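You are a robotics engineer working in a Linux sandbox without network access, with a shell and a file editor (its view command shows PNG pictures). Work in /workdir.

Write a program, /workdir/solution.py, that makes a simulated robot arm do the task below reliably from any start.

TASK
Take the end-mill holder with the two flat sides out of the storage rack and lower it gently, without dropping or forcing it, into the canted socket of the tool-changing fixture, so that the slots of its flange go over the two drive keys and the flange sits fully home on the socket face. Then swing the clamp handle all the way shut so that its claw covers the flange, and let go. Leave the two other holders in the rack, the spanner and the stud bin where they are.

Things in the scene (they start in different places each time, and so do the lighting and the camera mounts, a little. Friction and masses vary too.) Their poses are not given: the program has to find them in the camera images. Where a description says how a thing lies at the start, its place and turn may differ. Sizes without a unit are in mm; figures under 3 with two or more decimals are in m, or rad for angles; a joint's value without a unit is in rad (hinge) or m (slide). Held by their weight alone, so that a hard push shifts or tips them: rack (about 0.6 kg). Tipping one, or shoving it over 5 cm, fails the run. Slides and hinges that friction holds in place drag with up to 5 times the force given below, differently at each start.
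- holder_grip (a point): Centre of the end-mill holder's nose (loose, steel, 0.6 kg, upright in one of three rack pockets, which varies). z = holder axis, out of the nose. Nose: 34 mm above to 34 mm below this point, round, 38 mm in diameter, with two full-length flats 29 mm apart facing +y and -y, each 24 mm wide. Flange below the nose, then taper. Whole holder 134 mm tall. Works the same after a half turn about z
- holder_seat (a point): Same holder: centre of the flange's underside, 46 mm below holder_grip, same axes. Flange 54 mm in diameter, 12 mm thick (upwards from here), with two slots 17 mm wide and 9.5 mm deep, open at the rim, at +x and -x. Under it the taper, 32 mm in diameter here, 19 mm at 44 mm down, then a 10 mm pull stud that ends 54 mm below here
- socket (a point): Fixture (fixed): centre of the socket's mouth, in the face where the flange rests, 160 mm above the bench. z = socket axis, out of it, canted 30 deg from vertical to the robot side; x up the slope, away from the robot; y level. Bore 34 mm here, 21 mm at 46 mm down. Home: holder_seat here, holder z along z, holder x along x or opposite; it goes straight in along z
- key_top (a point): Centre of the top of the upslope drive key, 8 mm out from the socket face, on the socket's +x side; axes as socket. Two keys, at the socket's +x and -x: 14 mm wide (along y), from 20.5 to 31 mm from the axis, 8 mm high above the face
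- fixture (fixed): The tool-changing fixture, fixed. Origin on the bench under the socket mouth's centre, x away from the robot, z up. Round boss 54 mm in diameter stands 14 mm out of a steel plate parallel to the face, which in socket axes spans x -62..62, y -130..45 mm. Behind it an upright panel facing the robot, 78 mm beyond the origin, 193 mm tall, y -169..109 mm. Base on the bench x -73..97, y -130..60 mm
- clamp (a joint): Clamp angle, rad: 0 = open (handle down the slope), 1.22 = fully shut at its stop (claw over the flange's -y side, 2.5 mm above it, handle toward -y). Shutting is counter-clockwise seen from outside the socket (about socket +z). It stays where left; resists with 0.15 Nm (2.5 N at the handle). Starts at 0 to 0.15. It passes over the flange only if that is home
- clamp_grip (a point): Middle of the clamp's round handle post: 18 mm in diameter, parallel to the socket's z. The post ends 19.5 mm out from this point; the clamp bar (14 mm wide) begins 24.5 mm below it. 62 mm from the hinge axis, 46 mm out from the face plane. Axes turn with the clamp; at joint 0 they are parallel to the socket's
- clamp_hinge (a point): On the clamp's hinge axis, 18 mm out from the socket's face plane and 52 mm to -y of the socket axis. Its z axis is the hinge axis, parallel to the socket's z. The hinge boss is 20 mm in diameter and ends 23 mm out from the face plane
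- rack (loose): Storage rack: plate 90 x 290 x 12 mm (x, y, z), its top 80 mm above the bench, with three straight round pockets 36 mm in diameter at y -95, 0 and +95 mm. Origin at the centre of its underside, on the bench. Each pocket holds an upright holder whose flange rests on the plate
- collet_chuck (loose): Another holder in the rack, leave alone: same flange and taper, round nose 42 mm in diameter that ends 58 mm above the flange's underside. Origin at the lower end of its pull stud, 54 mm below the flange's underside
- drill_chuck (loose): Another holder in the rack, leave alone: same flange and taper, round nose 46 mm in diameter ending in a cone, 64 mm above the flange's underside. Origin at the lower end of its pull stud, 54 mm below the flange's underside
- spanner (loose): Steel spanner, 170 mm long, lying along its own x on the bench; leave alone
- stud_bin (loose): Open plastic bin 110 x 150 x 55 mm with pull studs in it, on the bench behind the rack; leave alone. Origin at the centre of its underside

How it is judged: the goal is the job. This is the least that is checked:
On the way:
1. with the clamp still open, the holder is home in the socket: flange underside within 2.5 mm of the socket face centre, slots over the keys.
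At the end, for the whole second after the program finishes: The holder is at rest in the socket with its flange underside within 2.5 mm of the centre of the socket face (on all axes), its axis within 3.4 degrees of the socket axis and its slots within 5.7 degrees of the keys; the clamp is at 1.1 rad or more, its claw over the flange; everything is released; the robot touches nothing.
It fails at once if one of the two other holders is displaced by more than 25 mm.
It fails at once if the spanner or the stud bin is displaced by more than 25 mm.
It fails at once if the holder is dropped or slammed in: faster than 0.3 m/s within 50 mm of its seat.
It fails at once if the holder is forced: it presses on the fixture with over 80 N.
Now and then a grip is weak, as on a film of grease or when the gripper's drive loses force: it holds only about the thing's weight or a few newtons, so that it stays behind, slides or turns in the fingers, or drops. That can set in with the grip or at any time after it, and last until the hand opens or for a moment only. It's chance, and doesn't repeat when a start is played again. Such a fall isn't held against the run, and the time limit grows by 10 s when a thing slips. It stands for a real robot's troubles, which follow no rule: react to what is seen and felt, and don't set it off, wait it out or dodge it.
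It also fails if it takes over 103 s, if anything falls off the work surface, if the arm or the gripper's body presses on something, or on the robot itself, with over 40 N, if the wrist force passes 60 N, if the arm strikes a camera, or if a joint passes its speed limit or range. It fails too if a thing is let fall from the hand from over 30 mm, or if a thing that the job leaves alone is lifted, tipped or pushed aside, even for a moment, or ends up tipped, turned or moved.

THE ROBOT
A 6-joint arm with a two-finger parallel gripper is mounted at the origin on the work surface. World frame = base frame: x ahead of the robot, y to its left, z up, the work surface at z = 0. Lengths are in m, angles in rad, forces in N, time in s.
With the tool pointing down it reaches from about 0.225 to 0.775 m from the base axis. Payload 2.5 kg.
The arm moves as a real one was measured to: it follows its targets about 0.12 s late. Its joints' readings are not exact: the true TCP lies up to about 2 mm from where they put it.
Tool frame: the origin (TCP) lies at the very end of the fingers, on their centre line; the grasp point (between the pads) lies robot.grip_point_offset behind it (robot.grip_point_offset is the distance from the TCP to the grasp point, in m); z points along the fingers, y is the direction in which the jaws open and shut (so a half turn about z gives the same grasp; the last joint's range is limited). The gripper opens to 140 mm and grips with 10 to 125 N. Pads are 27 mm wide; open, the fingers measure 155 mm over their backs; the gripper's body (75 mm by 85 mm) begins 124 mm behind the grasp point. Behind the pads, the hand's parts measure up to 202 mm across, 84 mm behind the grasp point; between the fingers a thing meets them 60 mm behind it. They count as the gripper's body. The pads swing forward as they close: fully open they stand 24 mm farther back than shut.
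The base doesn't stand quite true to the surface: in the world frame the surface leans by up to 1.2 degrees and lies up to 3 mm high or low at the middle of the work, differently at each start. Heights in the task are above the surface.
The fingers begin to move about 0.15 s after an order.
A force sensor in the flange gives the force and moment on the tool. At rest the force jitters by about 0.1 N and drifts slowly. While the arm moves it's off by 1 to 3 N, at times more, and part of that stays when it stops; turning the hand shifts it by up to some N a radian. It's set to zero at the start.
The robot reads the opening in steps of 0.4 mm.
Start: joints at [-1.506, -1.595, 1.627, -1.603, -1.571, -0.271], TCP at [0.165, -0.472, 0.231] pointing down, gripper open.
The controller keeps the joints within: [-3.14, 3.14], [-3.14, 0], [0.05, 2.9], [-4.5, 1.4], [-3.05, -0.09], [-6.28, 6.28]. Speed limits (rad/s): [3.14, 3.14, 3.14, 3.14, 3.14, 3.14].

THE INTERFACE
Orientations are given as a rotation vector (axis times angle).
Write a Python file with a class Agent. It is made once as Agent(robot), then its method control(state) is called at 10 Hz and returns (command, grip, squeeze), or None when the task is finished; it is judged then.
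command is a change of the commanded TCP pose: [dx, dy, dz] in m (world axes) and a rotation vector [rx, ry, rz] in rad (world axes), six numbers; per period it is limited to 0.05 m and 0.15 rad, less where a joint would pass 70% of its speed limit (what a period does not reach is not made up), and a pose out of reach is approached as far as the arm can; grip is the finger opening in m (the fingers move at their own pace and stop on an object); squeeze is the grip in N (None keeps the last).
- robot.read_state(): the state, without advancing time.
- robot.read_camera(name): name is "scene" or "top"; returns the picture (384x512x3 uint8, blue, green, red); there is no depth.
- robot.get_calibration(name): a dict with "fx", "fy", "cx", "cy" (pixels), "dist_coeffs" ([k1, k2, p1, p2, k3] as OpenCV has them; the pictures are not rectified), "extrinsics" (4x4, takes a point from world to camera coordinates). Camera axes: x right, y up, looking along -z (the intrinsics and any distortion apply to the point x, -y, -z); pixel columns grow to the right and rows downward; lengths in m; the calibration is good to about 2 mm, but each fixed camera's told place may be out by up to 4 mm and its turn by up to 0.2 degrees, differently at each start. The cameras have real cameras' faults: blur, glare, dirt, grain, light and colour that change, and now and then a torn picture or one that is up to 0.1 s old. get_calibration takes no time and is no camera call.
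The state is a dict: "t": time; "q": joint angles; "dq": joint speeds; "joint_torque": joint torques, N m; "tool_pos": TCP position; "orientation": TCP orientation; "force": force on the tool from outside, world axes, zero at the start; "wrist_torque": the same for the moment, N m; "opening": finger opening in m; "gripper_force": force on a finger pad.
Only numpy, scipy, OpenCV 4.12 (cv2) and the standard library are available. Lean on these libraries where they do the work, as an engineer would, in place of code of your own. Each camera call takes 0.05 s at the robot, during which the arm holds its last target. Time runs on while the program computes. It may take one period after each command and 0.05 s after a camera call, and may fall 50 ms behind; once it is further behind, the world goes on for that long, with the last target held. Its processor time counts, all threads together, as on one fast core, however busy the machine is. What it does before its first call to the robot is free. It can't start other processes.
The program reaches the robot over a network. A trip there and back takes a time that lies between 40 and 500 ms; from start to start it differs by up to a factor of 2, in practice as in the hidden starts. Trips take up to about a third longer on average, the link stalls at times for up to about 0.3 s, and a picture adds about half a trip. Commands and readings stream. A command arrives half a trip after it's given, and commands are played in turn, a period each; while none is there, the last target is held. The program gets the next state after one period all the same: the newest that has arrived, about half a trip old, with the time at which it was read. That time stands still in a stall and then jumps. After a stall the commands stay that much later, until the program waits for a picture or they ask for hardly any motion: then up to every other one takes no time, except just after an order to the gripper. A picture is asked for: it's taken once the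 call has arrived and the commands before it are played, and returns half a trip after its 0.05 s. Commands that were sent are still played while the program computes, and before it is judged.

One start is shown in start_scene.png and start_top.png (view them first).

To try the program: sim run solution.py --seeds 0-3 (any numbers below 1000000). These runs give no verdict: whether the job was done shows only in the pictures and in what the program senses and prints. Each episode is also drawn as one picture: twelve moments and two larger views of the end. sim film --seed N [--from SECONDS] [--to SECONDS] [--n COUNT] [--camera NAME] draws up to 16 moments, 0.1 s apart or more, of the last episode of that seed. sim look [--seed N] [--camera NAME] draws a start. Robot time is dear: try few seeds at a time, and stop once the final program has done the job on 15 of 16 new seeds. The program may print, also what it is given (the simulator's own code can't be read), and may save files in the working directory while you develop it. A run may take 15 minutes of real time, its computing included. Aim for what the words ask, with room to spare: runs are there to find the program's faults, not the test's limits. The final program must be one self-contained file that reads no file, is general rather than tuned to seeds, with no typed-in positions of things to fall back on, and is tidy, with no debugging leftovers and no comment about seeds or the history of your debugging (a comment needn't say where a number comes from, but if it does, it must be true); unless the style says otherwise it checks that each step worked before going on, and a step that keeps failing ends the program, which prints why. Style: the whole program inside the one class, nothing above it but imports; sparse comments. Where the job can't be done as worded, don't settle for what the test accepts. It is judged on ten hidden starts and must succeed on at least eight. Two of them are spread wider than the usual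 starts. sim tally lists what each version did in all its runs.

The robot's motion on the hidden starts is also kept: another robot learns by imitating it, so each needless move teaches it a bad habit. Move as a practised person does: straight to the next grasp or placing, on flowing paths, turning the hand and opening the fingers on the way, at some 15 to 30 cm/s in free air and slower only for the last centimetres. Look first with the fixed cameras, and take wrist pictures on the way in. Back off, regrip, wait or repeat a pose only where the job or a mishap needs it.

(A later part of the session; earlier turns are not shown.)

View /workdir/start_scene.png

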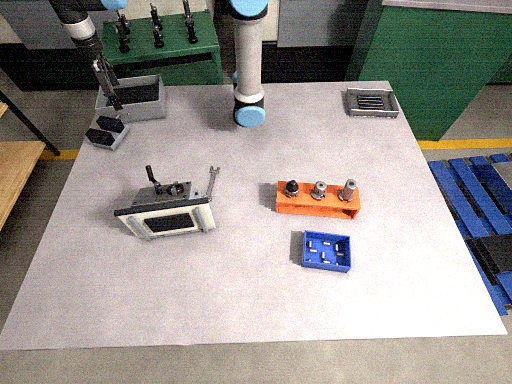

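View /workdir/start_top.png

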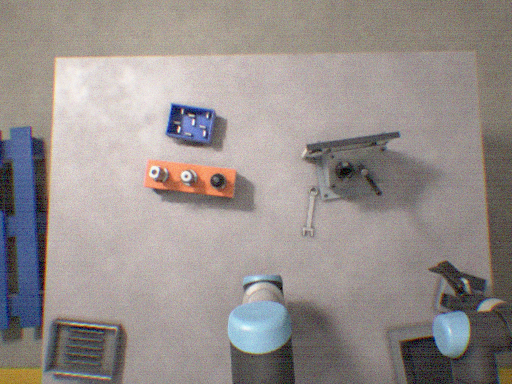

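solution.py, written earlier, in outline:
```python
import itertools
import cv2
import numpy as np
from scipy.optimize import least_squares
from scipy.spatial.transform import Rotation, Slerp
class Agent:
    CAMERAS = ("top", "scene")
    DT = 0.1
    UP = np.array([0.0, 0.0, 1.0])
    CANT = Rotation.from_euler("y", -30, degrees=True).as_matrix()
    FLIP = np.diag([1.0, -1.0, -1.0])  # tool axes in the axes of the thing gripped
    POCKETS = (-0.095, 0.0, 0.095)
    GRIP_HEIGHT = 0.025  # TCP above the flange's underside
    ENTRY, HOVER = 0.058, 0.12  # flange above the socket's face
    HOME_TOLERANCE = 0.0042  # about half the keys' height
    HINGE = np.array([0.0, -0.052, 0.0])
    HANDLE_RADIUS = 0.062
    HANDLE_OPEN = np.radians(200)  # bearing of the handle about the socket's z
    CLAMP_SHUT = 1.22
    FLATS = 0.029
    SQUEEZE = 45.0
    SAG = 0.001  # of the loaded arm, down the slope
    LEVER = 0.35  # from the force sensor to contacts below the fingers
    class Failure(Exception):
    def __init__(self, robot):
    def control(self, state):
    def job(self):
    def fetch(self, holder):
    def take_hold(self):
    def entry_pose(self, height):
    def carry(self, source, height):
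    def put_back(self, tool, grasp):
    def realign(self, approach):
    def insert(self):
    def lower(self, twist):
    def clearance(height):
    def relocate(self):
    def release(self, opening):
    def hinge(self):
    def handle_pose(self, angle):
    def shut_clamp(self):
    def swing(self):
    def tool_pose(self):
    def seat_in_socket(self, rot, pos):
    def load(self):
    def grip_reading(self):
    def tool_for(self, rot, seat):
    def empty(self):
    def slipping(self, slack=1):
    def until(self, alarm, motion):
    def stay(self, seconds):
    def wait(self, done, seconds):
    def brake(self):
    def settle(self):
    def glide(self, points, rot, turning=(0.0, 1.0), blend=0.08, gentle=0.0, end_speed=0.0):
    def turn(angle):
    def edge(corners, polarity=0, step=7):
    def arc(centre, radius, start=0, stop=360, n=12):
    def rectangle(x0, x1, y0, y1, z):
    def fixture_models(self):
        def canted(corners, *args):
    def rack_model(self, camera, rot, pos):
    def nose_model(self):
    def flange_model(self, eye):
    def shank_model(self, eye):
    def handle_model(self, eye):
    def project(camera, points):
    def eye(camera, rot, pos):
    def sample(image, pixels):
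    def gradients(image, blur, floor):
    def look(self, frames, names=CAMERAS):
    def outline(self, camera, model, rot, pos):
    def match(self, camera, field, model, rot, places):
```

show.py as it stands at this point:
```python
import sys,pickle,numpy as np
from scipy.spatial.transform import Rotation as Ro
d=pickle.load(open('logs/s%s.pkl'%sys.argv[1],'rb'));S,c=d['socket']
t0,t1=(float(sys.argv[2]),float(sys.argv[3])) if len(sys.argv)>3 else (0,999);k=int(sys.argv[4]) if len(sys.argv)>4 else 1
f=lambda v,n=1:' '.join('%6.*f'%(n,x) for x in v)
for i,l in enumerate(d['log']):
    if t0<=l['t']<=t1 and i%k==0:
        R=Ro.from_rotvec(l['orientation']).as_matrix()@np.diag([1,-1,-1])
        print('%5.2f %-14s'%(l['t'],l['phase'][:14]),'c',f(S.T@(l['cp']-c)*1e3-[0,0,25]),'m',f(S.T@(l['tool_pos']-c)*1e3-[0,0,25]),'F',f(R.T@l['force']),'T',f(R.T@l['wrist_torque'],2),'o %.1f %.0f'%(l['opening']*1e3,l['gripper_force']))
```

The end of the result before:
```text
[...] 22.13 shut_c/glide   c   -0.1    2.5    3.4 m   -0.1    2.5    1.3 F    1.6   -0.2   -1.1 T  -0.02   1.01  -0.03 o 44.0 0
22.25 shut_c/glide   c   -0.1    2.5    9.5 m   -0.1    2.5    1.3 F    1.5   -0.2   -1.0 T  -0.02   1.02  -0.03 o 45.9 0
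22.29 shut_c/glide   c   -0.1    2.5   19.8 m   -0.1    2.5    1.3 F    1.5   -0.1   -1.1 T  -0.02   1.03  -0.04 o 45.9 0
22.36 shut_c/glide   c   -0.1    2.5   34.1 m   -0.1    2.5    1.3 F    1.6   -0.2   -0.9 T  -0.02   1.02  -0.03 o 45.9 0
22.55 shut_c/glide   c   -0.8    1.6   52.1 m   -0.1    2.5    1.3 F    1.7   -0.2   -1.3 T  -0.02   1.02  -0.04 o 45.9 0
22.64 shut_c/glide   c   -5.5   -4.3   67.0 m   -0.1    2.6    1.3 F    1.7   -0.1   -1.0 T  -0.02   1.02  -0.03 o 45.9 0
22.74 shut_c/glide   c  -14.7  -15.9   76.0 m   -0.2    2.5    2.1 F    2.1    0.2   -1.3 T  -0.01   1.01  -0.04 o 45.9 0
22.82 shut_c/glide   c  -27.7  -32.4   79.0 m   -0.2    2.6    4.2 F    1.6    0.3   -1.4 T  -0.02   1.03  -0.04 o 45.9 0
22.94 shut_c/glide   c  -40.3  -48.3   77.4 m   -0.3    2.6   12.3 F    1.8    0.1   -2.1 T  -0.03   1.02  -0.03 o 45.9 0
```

```bash
cd /workdir && python3 show.py 34 23 29 1; python3 - <<'E'
import pickle,numpy as np,cv2
d=pickle.load(open('logs/s34.pkl','rb'));L=d['log']
F=np.array([np.linalg.norm(l['force']) for l in L]);i=F.argmax();print(L[i]['t'],F[i],L[i]['phase'])
from solution import Agent
d=pickle.load(open('logs/s33.pkl','rb'));print([(a,b) for a,b,c in d['pics']])
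S,c=d['socket'];u=Agent.project(d['cams']['scene'],c+S[:,2]*0.04).astype(int)
ims=[cv2.resize(im[u[1]-40:u[1]+40,u[0]-40:u[0]+40],None,fx=7,fy=7,interpolation=cv2.INTER_CUBIC) for a,n,im in d['pics'] if n=='scene' and a>0]
cv2.imwrite('pics/b.png',np.hstack(ims))
E
```

View /workdir/pics/b.png

```text
23.03 shut_c/glide   c  -50.4  -61.1   70.5 m   -0.2    2.5   22.2 F    1.5   -0.6   -2.3 T  -0.04   1.02  -0.05 o 45.9 0
23.11 shut_c/glide   c  -56.1  -68.4   58.0 m   -0.3    2.3   32.9 F    1.3    0.0   -1.3 T   0.01   1.02  -0.02 o 45.9 0
23.25 shut_c/glide   c  -57.5  -70.1   43.2 m   -2.6   -1.0   55.8 F    2.5    0.1   -1.1 T   0.12   0.94  -0.05 o 45.9 0
23.34 shut_c/glide   c  -57.5  -70.1   30.9 m   -7.9   -8.0   67.7 F    2.1    1.2   -0.7 T   0.14   0.95  -0.04 o 45.9 0
23.43 shut_c/glide   c  -57.5  -70.1   21.3 m  -16.8  -19.2   75.0 F    1.8    0.4    0.4 T   0.15   0.94  -0.05 o 45.9 0
23.46 shut_c/glide   c  -57.5  -70.1   14.5 m  -19.7  -22.9   76.1 F    2.1    0.9    0.9 T   0.15   0.96  -0.05 o 45.9 0
23.56 shut_c/glide   c  -57.5  -70.1   10.4 m  -31.9  -38.4   77.5 F    3.0   -1.2   -0.1 T   0.14   1.00  -0.04 o 45.9 0
23.75 shut_c/glide   c  -57.5  -70.1    9.0 m  -50.8  -62.4   66.0 F    1.9   -1.9    0.1 T   0.18   1.03  -0.05 o 45.9 0
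23.85 shut_c         c  -57.5  -70.1    9.0 m  -55.4  -68.0   53.4 F    1.3   -1.3   -1.2 T   0.24   0.97  -0.04 o 45.9 0
23.95 shut_c         c  -57.5  -70.1    9.0 m  -57.0  -69.8   40.1 F    1.7   -0.1   -0.8 T   0.28   0.92  -0.05 o 45.9 0
24.04 shut_c/swing   c  -56.9  -71.5    9.0 m  -57.4  -70.1   29.6 F    2.5   -1.6   -1.3 T   0.30   0.90  -0.05 o 45.9 0
24.12 shut_c/swing   c  -55.8  -74.4    9.0 m  -57.4  -70.1   21.9 F    1.8   -1.0   -1.0 T   0.29   0.89  -0.04 o 45.9 0
24.23 shut_c/swing   c  -53.7  -78.6    9.0 m  -57.6  -70.1   15.1 F    2.4   -0.6   -0.2 T   0.32   0.89  -0.05 o 45.9 0
24.32 shut_c/swing   c  -50.9  -83.4    9.0 m  -57.6  -70.1   11.3 F    2.1   -0.9   -1.3 T   0.31   0.89  -0.05 o 45.9 0
24.37 shut_c/swing   c  -47.6  -87.9    9.0 m  -57.6  -70.0   10.2 F    2.6   -0.7   -0.8 T   0.31   0.89  -0.05 o 45.9 0
24.55 shut_c/swing   c  -44.0  -92.1    9.0 m  -57.5  -70.1    9.0 F    2.0   -0.4   -0.6 T   0.33   0.90  -0.04 o 25.7 0
24.61 shut_c/swing   c  -40.0  -96.0    9.0 m  -57.5  -70.1    9.0 F    1.0    5.6    4.6 T   2.26   1.19  -0.06 o 20.1 3
24.75 shut_c/swing   c  -35.6  -99.5    9.0 m  -56.7  -71.7    8.9 F   -0.8   10.5    9.1 T   3.92   1.51  -0.06 o 20.1 5
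24.84 shut_c/swing   c  -31.0 -102.6    9.0 m  -55.5  -74.5    8.8 F    1.0   10.4    9.3 T   4.00   1.41  -0.08 o 20.1 5
24.94 shut_c/swing   c  -26.1 -105.2    9.0 m  -53.3  -78.7    8.9 F    1.3   10.0    7.9 T   4.04   1.16  -0.09 o 20.1 5
25.03 shut_c/swing   c  -20.9 -107.4    9.0 m  -50.7  -82.9    8.8 F    2.6    9.1    7.6 T   4.06   0.77  -0.10 o 20.1 5
25.06 shut_c/swing   c  -15.6 -109.2    9.0 m  -49.9  -84.0    8.9 F    2.8    9.9    7.2 T   4.05   0.63  -0.11 o 20.1 5
25.23 shut_c/swing   c  -10.2 -110.4    9.0 m  -43.7  -91.4    8.9 F    5.1    9.3    7.8 T   4.07  -0.34  -0.14 o 20.1 5
25.33 shut_c/swing   c   -5.1 -111.2    9.0 m  -39.5  -95.2    8.9 F    6.4    8.4    7.6 T   4.08  -0.95  -0.13 o 20.1 5
25.44 shut_c/swing   c   -1.8 -111.4    9.0 m  -34.8  -98.7    8.9 F    7.3    8.0    5.1 T   4.03  -1.52  -0.14 o 20.1 5
25.51 shut_c/swing   c    0.4 -111.5    9.0 m  -31.9 -100.7    8.7 F    8.2    7.8    5.1 T   4.05  -1.68  -0.15 o 20.1 5
25.63 shut_c/swing   c    1.7 -111.5    9.0 m  -26.0 -104.0    8.5 F    8.8    8.2    3.7 T   4.06  -2.01  -0.16 o 20.1 5
25.72 shut_c/swing   c    2.6 -111.4    9.0 m  -21.9 -105.8    8.5 F    8.0    9.0    3.7 T   4.07  -2.16  -0.15 o 20.1 5
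25.80 shut_c/swing   c    3.2 -111.4    9.0 m  -17.6 -107.3    8.4 F    8.6    8.9    1.5 T   4.07  -2.28  -0.16 o 20.1 5
25.95 shut_c/swing   c    3.7 -111.4    9.0 m  -10.0 -109.2    8.3 F    8.9    7.1    2.0 T   4.06  -2.45  -0.13 o 20.1 5
26.03 shut_c/swing   c    4.1 -111.4    9.0 m   -6.3 -109.8    8.2 F    9.7    7.1    1.0 T   4.02  -2.51  -0.15 o 20.1 5
26.14 shut_c/swing   c    4.1 -111.4    9.0 m   -2.9 -110.2    8.2 F    8.4    7.8    0.7 T   4.01  -2.52  -0.14 o 20.1 5
26.25 shut_c/swing   c   -1.3 -111.4    9.0 m   -1.3 -110.2    8.1 F   12.4   15.8    9.6 T   6.95  -3.65  -0.20 o 20.1 9
26.35 shut_c         c   -1.3 -111.4    9.0 m   -0.9 -110.1    7.9 F   15.7   24.3   18.0 T   9.77  -4.79  -0.25 o 20.1 14
26.42 shut_c         c   -1.3 -111.4    9.0 m   -0.7 -110.1    7.9 F   17.1   28.2   21.5 T  10.97  -5.27  -0.27 o 20.1 15
26.52 shut_c/glide   c   -1.3 -111.4   11.2 m   -0.5 -110.0    7.8 F   18.6   32.5   25.0 T  12.33  -5.86  -0.31 o 20.1 17
26.63 shut_c/glide   c   -1.3 -111.4   17.6 m   -0.3 -110.0    7.8 F   20.2   36.3   28.6 T  13.60  -6.42  -0.33 o 20.1 19
26.70 shut_c/glide   c   -1.3 -111.4   28.4 m   -0.3 -109.9    7.7 F   20.6   37.9   29.7 T  14.01  -6.62  -0.33 o 20.1 20
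26.82 shut_c/glide   c   -1.3 -111.4   43.0 m   -1.0 -110.0    7.9 F   14.6   23.1   15.8 T   9.33  -4.64  -0.22 o 20.1 13
26.95 shut_c/glide   c   -1.3 -111.4   56.0 m   -1.8 -110.5    8.3 F    5.0    3.8   -2.6 T   2.65  -1.33  -0.09 o 20.1 3
27.00 shut_c/glide   c   -1.3 -111.4   66.0 m   -1.4 -111.1    8.7 F   -0.4   -2.7   -0.9 T   0.86   0.06  -0.02 o 28.0 0
27.14 shut_c/glide   c   -1.3 -111.4   73.2 m   -1.3 -111.4    9.8 F    0.8   -2.1   -1.6 T   0.91   0.04  -0.03 o 36.2 0
27.24 shut_c/glide   c   -1.3 -111.4   77.6 m   -1.4 -111.4   13.2 F    0.7   -2.5   -2.2 T   0.91   0.04  -0.03 o 36.2 0
27.33 shut_c/glide   c   -1.3 -111.4   79.0 m   -1.4 -111.4   19.8 F    0.4   -2.5   -1.3 T   0.91   0.04  -0.02 o 36.2 0
27.43                c   -1.3 -111.4   79.0 m   -1.4 -111.4   30.9 F    0.3   -2.3   -2.5 T   0.92   0.04  -0.02 o 36.2 0
26.7 52.388264150010706 shut_c/glide
[(0, 'top'), (0, 'top'), (0, 'scene'), (0, 'scene'), (123, 'scene'), (123, 'scene'), (187, 'top'), (187, 'scene')]
```

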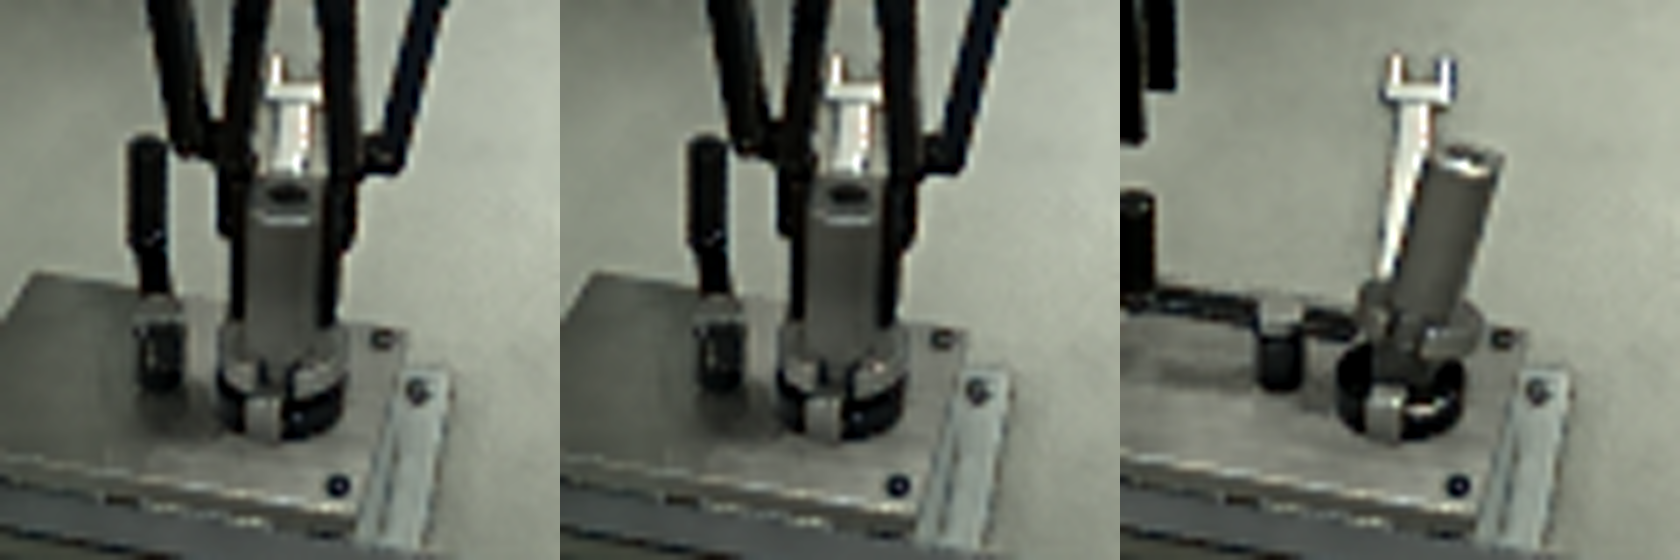

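```bash
cd /workdir && cat > hh.py <<'E'
import pickle,numpy as np,cv2,glob,re
from solution import Agent as A
a=A.__new__(A)
tiles=[]
for s in (33,6,9,14,16,22,29):
    d=pickle.load(open('logs/s%d.pkl'%s,'rb'));S,c=d['socket'];cam=d['cams']['scene']
    P=[(i,im) for i,n,im in d['pics'] if n=='scene' and i>0]
    print(s,[i for i,_ in P],[d['log'][min(i,len(d['log'])-1)]['phase'] for i,_ in P])
    i0=P[0][0];im=np.mean([im for i,im in P if i==i0],0).astype(np.float32)
    u=A.project(cam,c+S[:,2]*0.04).astype(int)
    t=cv2.resize(im[u[1]-32:u[1]+32,u[0]-20:u[0]+20],None,fx=10,fy=10,interpolation=cv2.INTER_CUBIC).clip(0,255).astype(np.uint8)
    for h,col in((0,(0,255,0)),(0.008,(0,0,255))):
        m=np.vstack([a.nose_model(),a.flange_model(A.eye(cam,S,c))])
        for p in A.project(cam,c+(m[:,:3]*1e-3+[0,0,h])@S.T): cv2.circle(t,tuple(np.int32((p-u+[20,32]+.5)*10)),1,col,-1)
    tiles.append(t)
    f=a.gradients(np.log(im.mean(2)+20),0.7,0.05)
    hs=np.arange(-4,14,1)
    for m in (a.nose_model(),a.flange_model(A.eye(cam,S,c))):
        print(np.round([a.match(cam,f,m,S,c+a.grid([0],np.linspace(-.002,.002,5),[h*1e-3])@S.T).mean(1).max() for h in hs],2))
tiles.append(tiles[0]*0)
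cv2.imwrite('pics/b.png',np.vstack([np.hstack(tiles[:4]),np.hstack(tiles[4:])]))
E
python3 hh.py; python3 - <<'E'
import pickle,numpy as np
for s in range(2,36):
    try:d=pickle.load(open('/workdir/logs/s%d.pkl'%s,'rb'))
    except: continue
    S,c=d['socket'];L=[l for l in d['log'] if 'releas' in l['phase'] and 'insert' in l['phase']]
    if L: print(s,np.round(S.T@(L[-1]['tool_pos']-c)*1e3-[0,0,25],1))
E
```

View /workdir/pics/b.png

```text
33 [123, 123, 187] ['insert/releas', 'insert/releas', '']
[ 0.17  0.23  0.34  0.43  0.5   0.57  0.59  0.55  0.49  0.44  0.35  0.28
  0.21  0.14  0.07  0.05  0.01 -0.07]
[0.36 0.35 0.33 0.3  0.26 0.23 0.23 0.24 0.24 0.25 0.28 0.3  0.29 0.26
 0.23 0.2  0.17 0.15]
6 [132, 132] ['', '']
[ 0.45  0.49  0.51  0.53  0.53  0.45  0.33  0.25  0.2   0.16  0.14  0.13
  0.08  0.01 -0.02 -0.01  0.03  0.09]
[ 0.22  0.28  0.29  0.26  0.18  0.08 -0.01 -0.08 -0.12 -0.13 -0.12 -0.1
 -0.07 -0.05 -0.03 -0.01  0.01  0.05]
9 [111, 111] ['', '']
[ 0.03  0.02 -0.01 -0.01  0.02  0.08  0.14  0.24  0.3   0.29  0.3   0.4
  0.45  0.4   0.31  0.24  0.17  0.09]
[0.18 0.23 0.31 0.39 0.44 0.48 0.49 0.45 0.4  0.33 0.29 0.24 0.2  0.23
 0.26 0.26 0.21 0.12]
14 [107, 107, 178] ['insert/releas', 'insert/releas', '']
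[ 0.1   0.17  0.3   0.41  0.43  0.37  0.26  0.13  0.03 -0.02 -0.05 -0.11
 -0.18 -0.24 -0.29 -0.28 -0.24 -0.21]
[ 0.12  0.06  0.04  0.04  0.02  0.   -0.01 -0.03 -0.06 -0.09 -0.12 -0.13
 -0.12 -0.12 -0.14 -0.17 -0.2  -0.2 ]
16 [101, 101, 264] ['insert/glide', 'insert/glide', '']
[ 0.01 -0.03 -0.06 -0.07 -0.03  0.04  0.13  0.23  0.34  0.41  0.39  0.35
  0.35  0.4   0.44  0.44  0.37  0.31]
[0.26 0.3  0.33 0.35 0.37 0.37 0.35 0.34 0.34 0.33 0.31 0.27 0.23 0.19
 0.21 0.23 0.22 0.17]
22 [210] ['']
[-0.18  0.01  0.17  0.31  0.43  0.59  0.68  0.61  0.42  0.25  0.06 -0.12
 -0.18 -0.16 -0.1  -0.05 -0.03 -0.01]
[ 0.12 -0.04 -0.18 -0.23 -0.2  -0.11 -0.02  0.06  0.11  0.15  0.14  0.11
  0.09  0.08  0.06  0.03 -0.03 -0.11]
29 [205] ['']
[-0.18 -0.09  0.06  0.19  0.31  0.45  0.56  0.55  0.44  0.32  0.13 -0.07
 -0.19 -0.19 -0.12 -0.07 -0.02  0.01]
[ 0.05 -0.03 -0.09 -0.13 -0.12 -0.05  0.05  0.12  0.16  0.16  0.11  0.04
 -0.02 -0.05 -0.08 -0.11 -0.15 -0.16]
14 [ 0.3 -2.4 10.6]
15 [ 6.7 -1.9 18.1]
16 [ 2.1  0.3 20.5]
17 [ 6.  -0.7 28.7]
18 [ 2.8 -1.5  8.5]
19 [ 4.8 -1.7  3.2]
20 [ 1.5  2.2 -0.6]
21 [ 1.7 -0.6  1.3]
22 [3.1 0.5 1.7]
23 [5.3 0.5 2.1]
24 [ 1.  -2.3 -1.5]
25 [ 5.1  0.3 -0.6]
26 [ 3.8 -1.1 -1.9]
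27 [ 4.1  0.3 -0.2]
28 [ 1.6 -3.1 -1.9]
29 [3.8 0.3 2.6]
30 [ 1.2 -1.4 -1.6]
31 [1.3 0.6 1.2]
32 [ 1.1 -3.5  0.8]
33 [0.8 2.4 4.8]
34 [-0.3  2.4  1.2]
```

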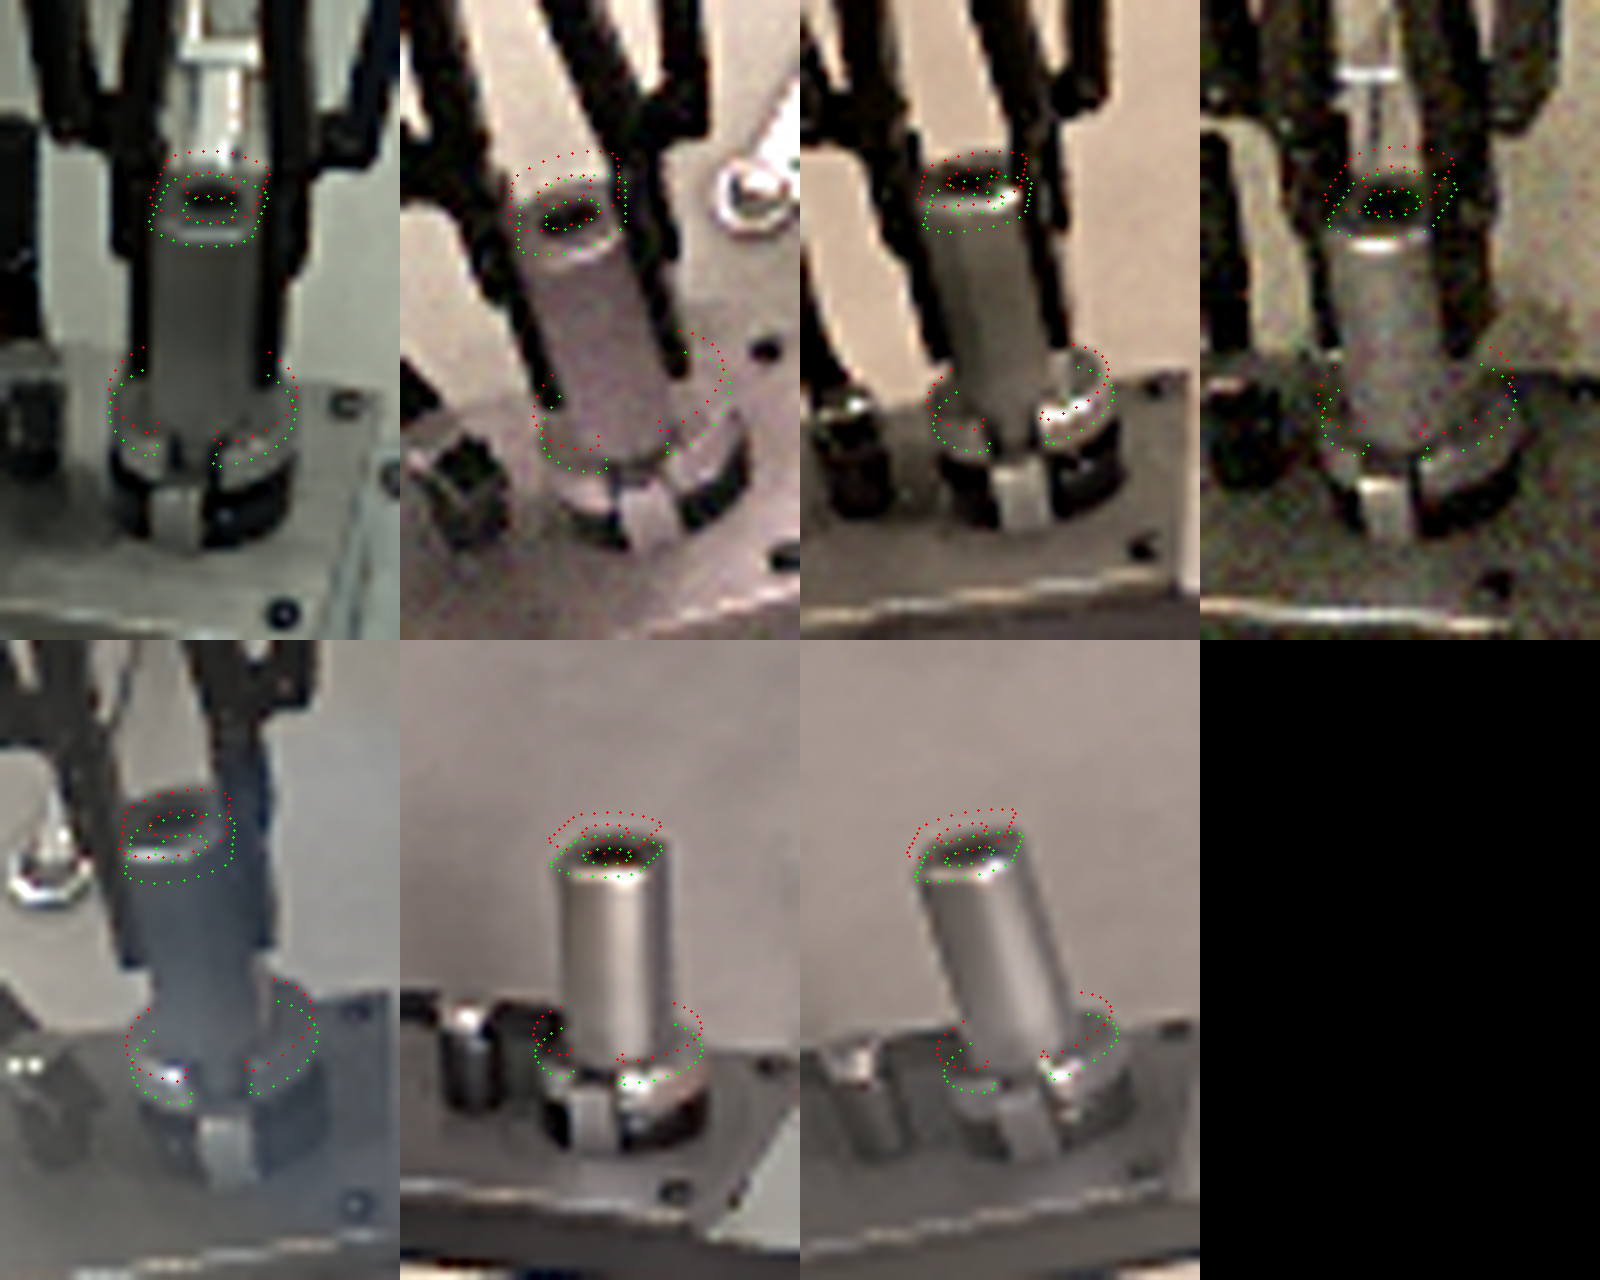

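```bash
cd /workdir && cat > hh2.py <<'E'
import pickle,numpy as np,cv2,sys
from solution import Agent as A
a=A.__new__(A)
rows=[]
M=a.fixture_models()
for s in sys.argv[1:]:
    d=pickle.load(open('logs/s%s.pkl'%s,'rb'));S,c=d['socket'];row=[]
    R=S@A.CANT.T;p=c-R@[0.001,0,0.1605]
    for n in('scene','top'):
        cam=d['cams'][n]
        im=np.mean([im for i,k,im in d['pics'] if k==n and i==0],0).astype(np.float32)
        u=A.project(cam,c+R@[0.02,-0.03,-0.02]).astype(int)
        t=cv2.resize(im[u[1]-55:u[1]+55,u[0]-65:u[0]+65],None,fx=6,fy=6,interpolation=cv2.INTER_CUBIC).clip(0,255).astype(np.uint8)
        for q in A.project(cam,p+M[n][:,:3]*1e-3@R.T): cv2.circle(t,tuple(np.int32((q-u+[65,55]+.5)*6)),1,(0,255,0),-1)
        k=np.vstack([a.edge(a.rectangle(20.5,31,-7,7,8),0,2),a.edge(a.arc((0,0,0),17),0,3)])
        for q in A.project(cam,c+k[:,:3]*1e-3@S.T): cv2.circle(t,tuple(np.int32((q-u+[65,55]+.5)*6)),1,(0,0,255),-1)
        row.append(t)
    rows.append(np.hstack(row))
cv2.imwrite('pics/b.png',np.vstack(rows))
E
python3 hh2.py 33 29
```

View /workdir/pics/b.png

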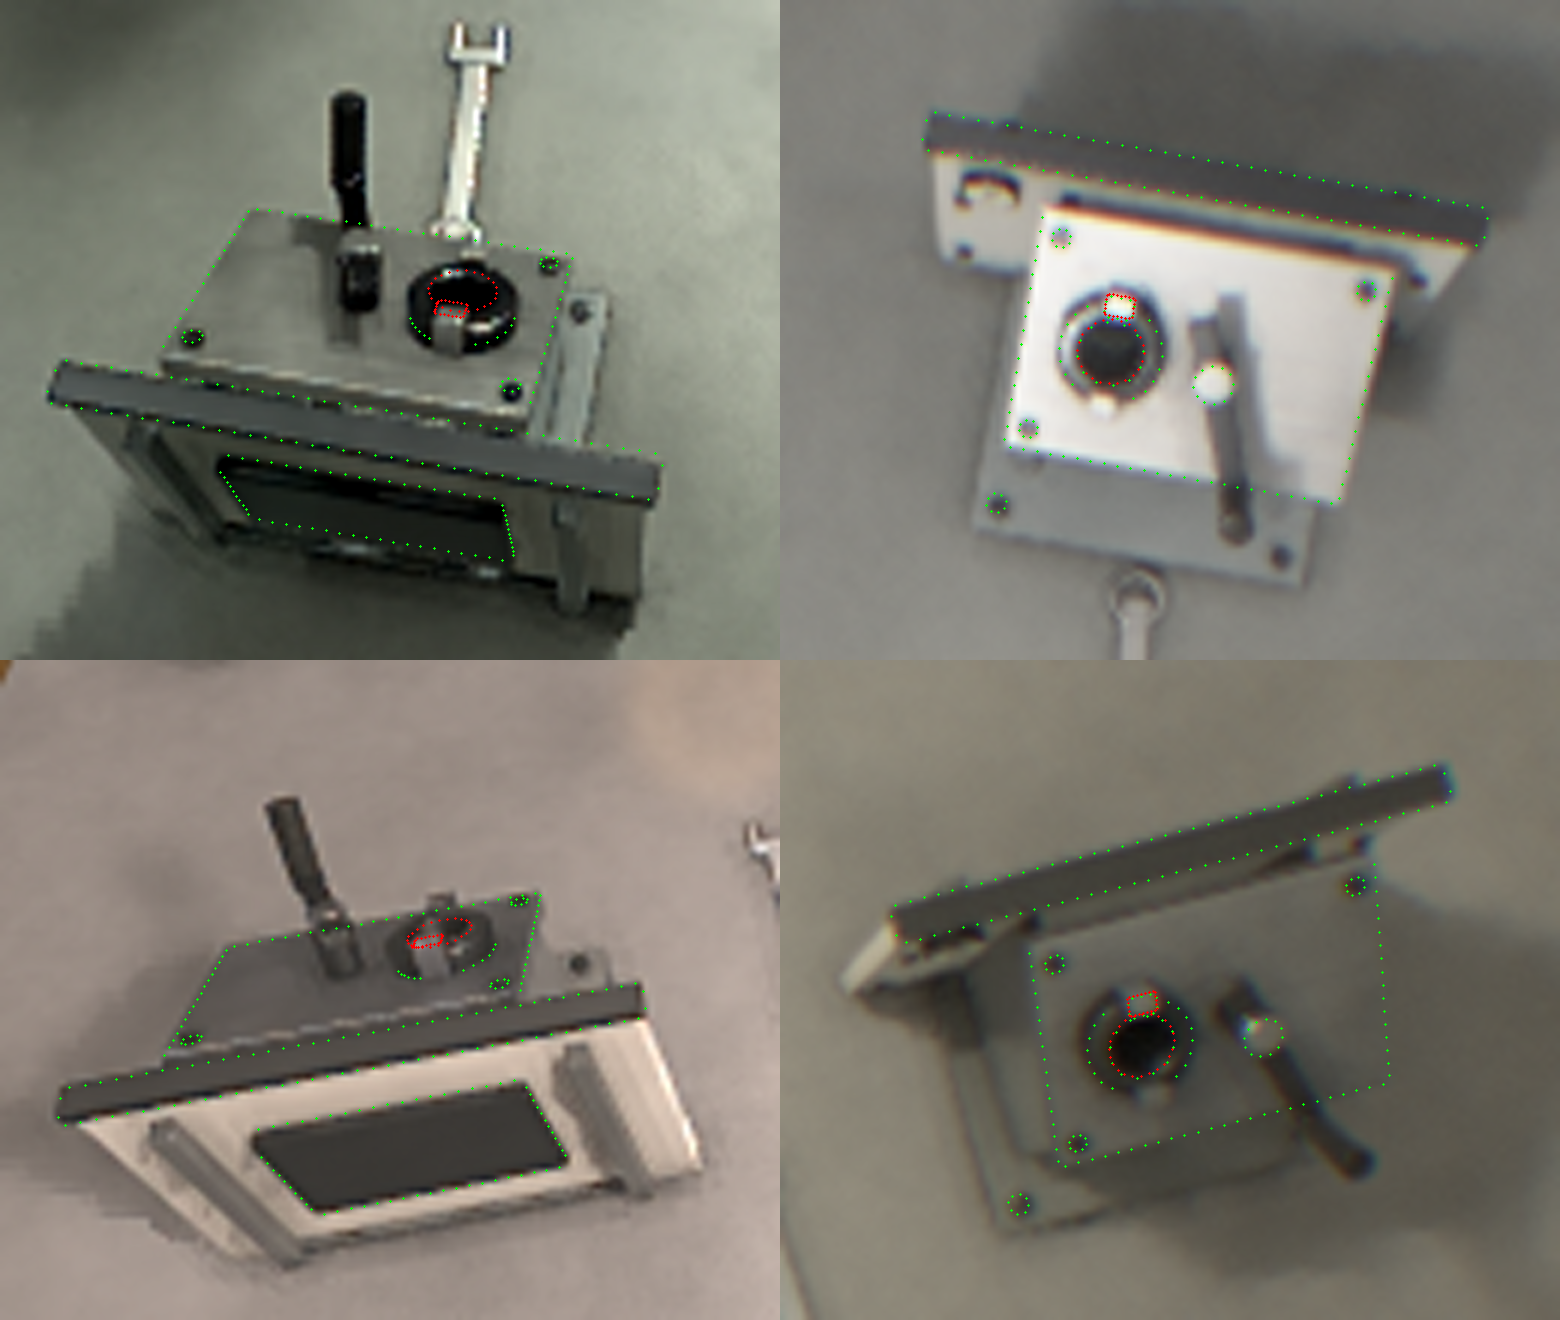

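```bash
cd /workdir && cat > hh3.py <<'E'
import pickle,numpy as np,cv2,glob,re
from solution import Agent as A
a=A.__new__(A)
for s in (33,9,16,6,14,*range(19,33),34,35):
    d=pickle.load(open('logs/s%d.pkl'%s,'rb'));S,c=d['socket'];cam=d['cams']['scene']
    P=[(i,im) for i,n,im in d['pics'] if n=='scene' and i>0]
    if not P: continue
    i0=P[0 if s<19 or s==33 else -1][0];im=np.mean([im for i,im in P if i==i0],0).astype(np.float32)
    f=a.gradients(np.log(im.mean(2)+20),0.7,0.05)
    hs=np.arange(-4,14,1)
    def rim(z,pol,r=27): return np.vstack([a.edge(a.arc((0,0,z),r,*q,5),pol,2) for q in((-80,-20),(20,80))])
    def sc(m,xs=[0]): return np.array([a.match(cam,f,m,S,c+a.grid(xs,np.linspace(-.002,.002,5),[h*1e-3])@S.T).mean(1).max() for h in hs])
    n=sc(a.nose_model());nx=sc(a.nose_model(),np.linspace(-.002,.008,6));r=sc(rim(0,1));t=sc(rim(12,-1));t0=sc(rim(12,0))
    print(s,*['%s %3d %.2f |'%(k,hs[v.argmax()],v.max()) for k,v in dict(nose=n,low=r,top=t,top0=t0,nl=n+r,nxl=nx+r).items()])
E
python3 hh3.py; python3 - <<'E'
import pickle,numpy as np
from scipy.spatial.transform import Rotation as Ro
for s in range(19,36):
    d=pickle.load(open('/workdir/logs/s%d.pkl'%s,'rb'))
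    S,c=d['socket'];L=[l for l in d['log'] if 'releas' in l['phase'] and 'insert' in l['phase']]
    W=[l for l in d['log'] if l['phase'].startswith('shut')]
    if not L or not W: continue
    at=S.T@(L[-1]['tool_pos']-c)*1e3;cc=S.T@(L[0]['cp']-c)*1e3
    def ang(p):
        v=S.T@(p-c)*1e3-[1,-52+cc[1],0];return np.arctan2(v[1],v[0])+2*np.pi-np.radians(200)
    push=np.array([Ro.from_rotvec(l['orientation']).as_matrix()[:,0]@l['wrist_torque']/.35 for l in W]);A=np.array([ang(l['tool_pos']) for l in W]);C=np.array([ang(l['cp']) for l in W])
    sw=np.array(['swing' in l['phase'] for l in W]);k=np.where(sw)[0]
    print(s,'cx %.1f at %.1f'%(cc[0]-1,at[0]),'stop %.3f'%A[k[-1]],'cmax %.3f'%C[sw].max(),'drag %.1f peak %.1f F %.0f'%(np.median(push[sw&(A>.5)&(A<1.1)])-push[k[0]],push.max()-push[k[0]],max(np.linalg.norm(l['force']) for l in W)),'T',len(k)/10)
E
```

```text
33 nose   2 0.59 | low   4 0.45 | top   6 0.40 | top0  -4 0.52 | nl   3 0.95 | nxl   4 1.04 |
9 nose   8 0.45 | low  10 0.67 | top  11 0.36 | top0  -1 0.68 | nl   8 1.07 | nxl  10 1.13 |
16 nose  10 0.44 | low  10 0.69 | top  13 0.24 | top0  -2 0.69 | nl  10 1.14 | nxl  10 1.14 |
6 nose  -1 0.53 | low  -1 0.82 | top  -1 0.47 | top0  -1 0.51 | nl  -1 1.36 | nxl  -1 1.36 |
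14 nose   0 0.43 | low  -1 0.95 | top   3 0.10 | top0   1 0.32 | nl   0 1.37 | nxl  -1 1.38 |
19 nose   2 0.70 | low   2 0.88 | top   5 0.63 | top0   5 0.63 | nl   2 1.58 | nxl   2 1.58 |
20 nose   0 0.61 | low   3 0.83 | top   3 0.59 | top0   3 0.59 | nl   1 1.40 | nxl   3 1.45 |
21 nose   2 0.52 | low   2 0.68 | top   4 0.35 | top0   4 0.35 | nl   2 1.20 | nxl   2 1.20 |
22 nose   2 0.68 | low   4 0.90 | top   5 0.39 | top0   5 0.39 | nl   2 1.51 | nxl   3 1.53 |
23 nose   2 0.72 | low   2 0.97 | top   5 0.52 | top0  -4 0.59 | nl   2 1.69 | nxl   2 1.69 |
24 nose   2 0.45 | low   5 0.88 | top   4 0.46 | top0  -4 0.58 | nl   4 1.27 | nxl   5 1.33 |
25 nose   0 0.70 | low   0 0.88 | top   4 0.31 | top0   4 0.31 | nl   0 1.58 | nxl   0 1.58 |
26 nose  -2 0.61 | low  -1 0.68 | top   5 0.05 | top0   5 0.25 | nl  -2 1.25 | nxl  -1 1.30 |
27 nose   2 0.64 | low   3 0.89 | top   3 0.58 | top0   3 0.58 | nl   2 1.49 | nxl   3 1.52 |
28 nose   1 0.69 | low   2 0.97 | top   4 0.21 | top0  -4 0.37 | nl   1 1.64 | nxl   3 1.66 |
29 nose   2 0.56 | low   4 0.71 | top   4 0.32 | top0   4 0.32 | nl   3 1.26 | nxl   3 1.28 |
30 nose   1 0.68 | low   1 0.94 | top   4 0.47 | top0   4 0.47 | nl   1 1.62 | nxl   1 1.62 |
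31 nose   0 0.56 | low   1 0.78 | top   1 0.14 | top0   9 0.22 | nl   0 1.33 | nxl   2 1.35 |
32 nose   2 0.49 | low   4 0.78 | top   3 0.51 | top0   3 0.51 | nl   3 1.23 | nxl   3 1.23 |
34 nose   1 0.63 | low   1 0.96 | top   3 0.44 | top0   3 0.45 | nl   1 1.60 | nxl   0 1.60 |
35 nose   1 0.59 | low   3 0.68 | top   6 0.23 | top0  -4 0.35 | nl   1 1.17 | nxl   3 1.28 |
19 cx 4.4 at 4.8 stop 1.236 cmax 1.273 drag 6.1 peak 18.3 F 25 T 3.1
20 cx 0.8 at 1.5 stop 1.244 cmax 1.283 drag 11.8 peak 18.9 F 25 T 3.7
21 cx 1.0 at 1.7 stop 1.249 cmax 1.288 drag 11.7 peak 17.7 F 21 T 3.9
22 cx 2.5 at 3.1 stop 1.282 cmax 1.322 drag 5.8 peak 15.9 F 16 T 4.2
23 cx 4.8 at 5.3 stop 1.283 cmax 1.322 drag 6.6 peak 13.8 F 23 T 4.2
24 cx 0.2 at 1.0 stop 1.299 cmax 1.361 drag 14.5 peak 28.9 F 33 T 4.0
25 cx 4.8 at 5.1 stop 1.269 cmax 1.308 drag 7.0 peak 13.8 F 13 T 4.2
26 cx 3.0 at 3.8 stop 1.305 cmax 1.362 drag 13.2 peak 25.9 F 30 T 4.2
27 cx 3.4 at 4.1 stop 1.264 cmax 1.303 drag 8.3 peak 19.1 F 29 T 3.7
28 cx 0.9 at 1.6 stop 1.230 cmax 1.284 drag 12.5 peak 25.4 F 38 T 2.5
29 cx 3.3 at 3.8 stop 1.253 cmax 1.300 drag 6.7 peak 17.2 F 27 T 3.3
30 cx 0.3 at 1.2 stop 1.256 cmax 1.293 drag 10.1 peak 20.6 F 26 T 3.9
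31 cx 0.5 at 1.3 stop 1.213 cmax 1.263 drag 6.5 peak 23.1 F 35 T 2.3
32 cx 0.5 at 1.1 stop 1.269 cmax 1.318 drag 8.2 peak 17.0 F 21 T 3.0
33 cx -0.2 at 0.8 stop 1.267 cmax 1.325 drag 15.6 peak 28.6 F 37 T 2.9
34 cx -1.1 at -0.3 stop 1.185 cmax 1.272 drag 10.8 peak 39.2 F 52 T 2.3
```

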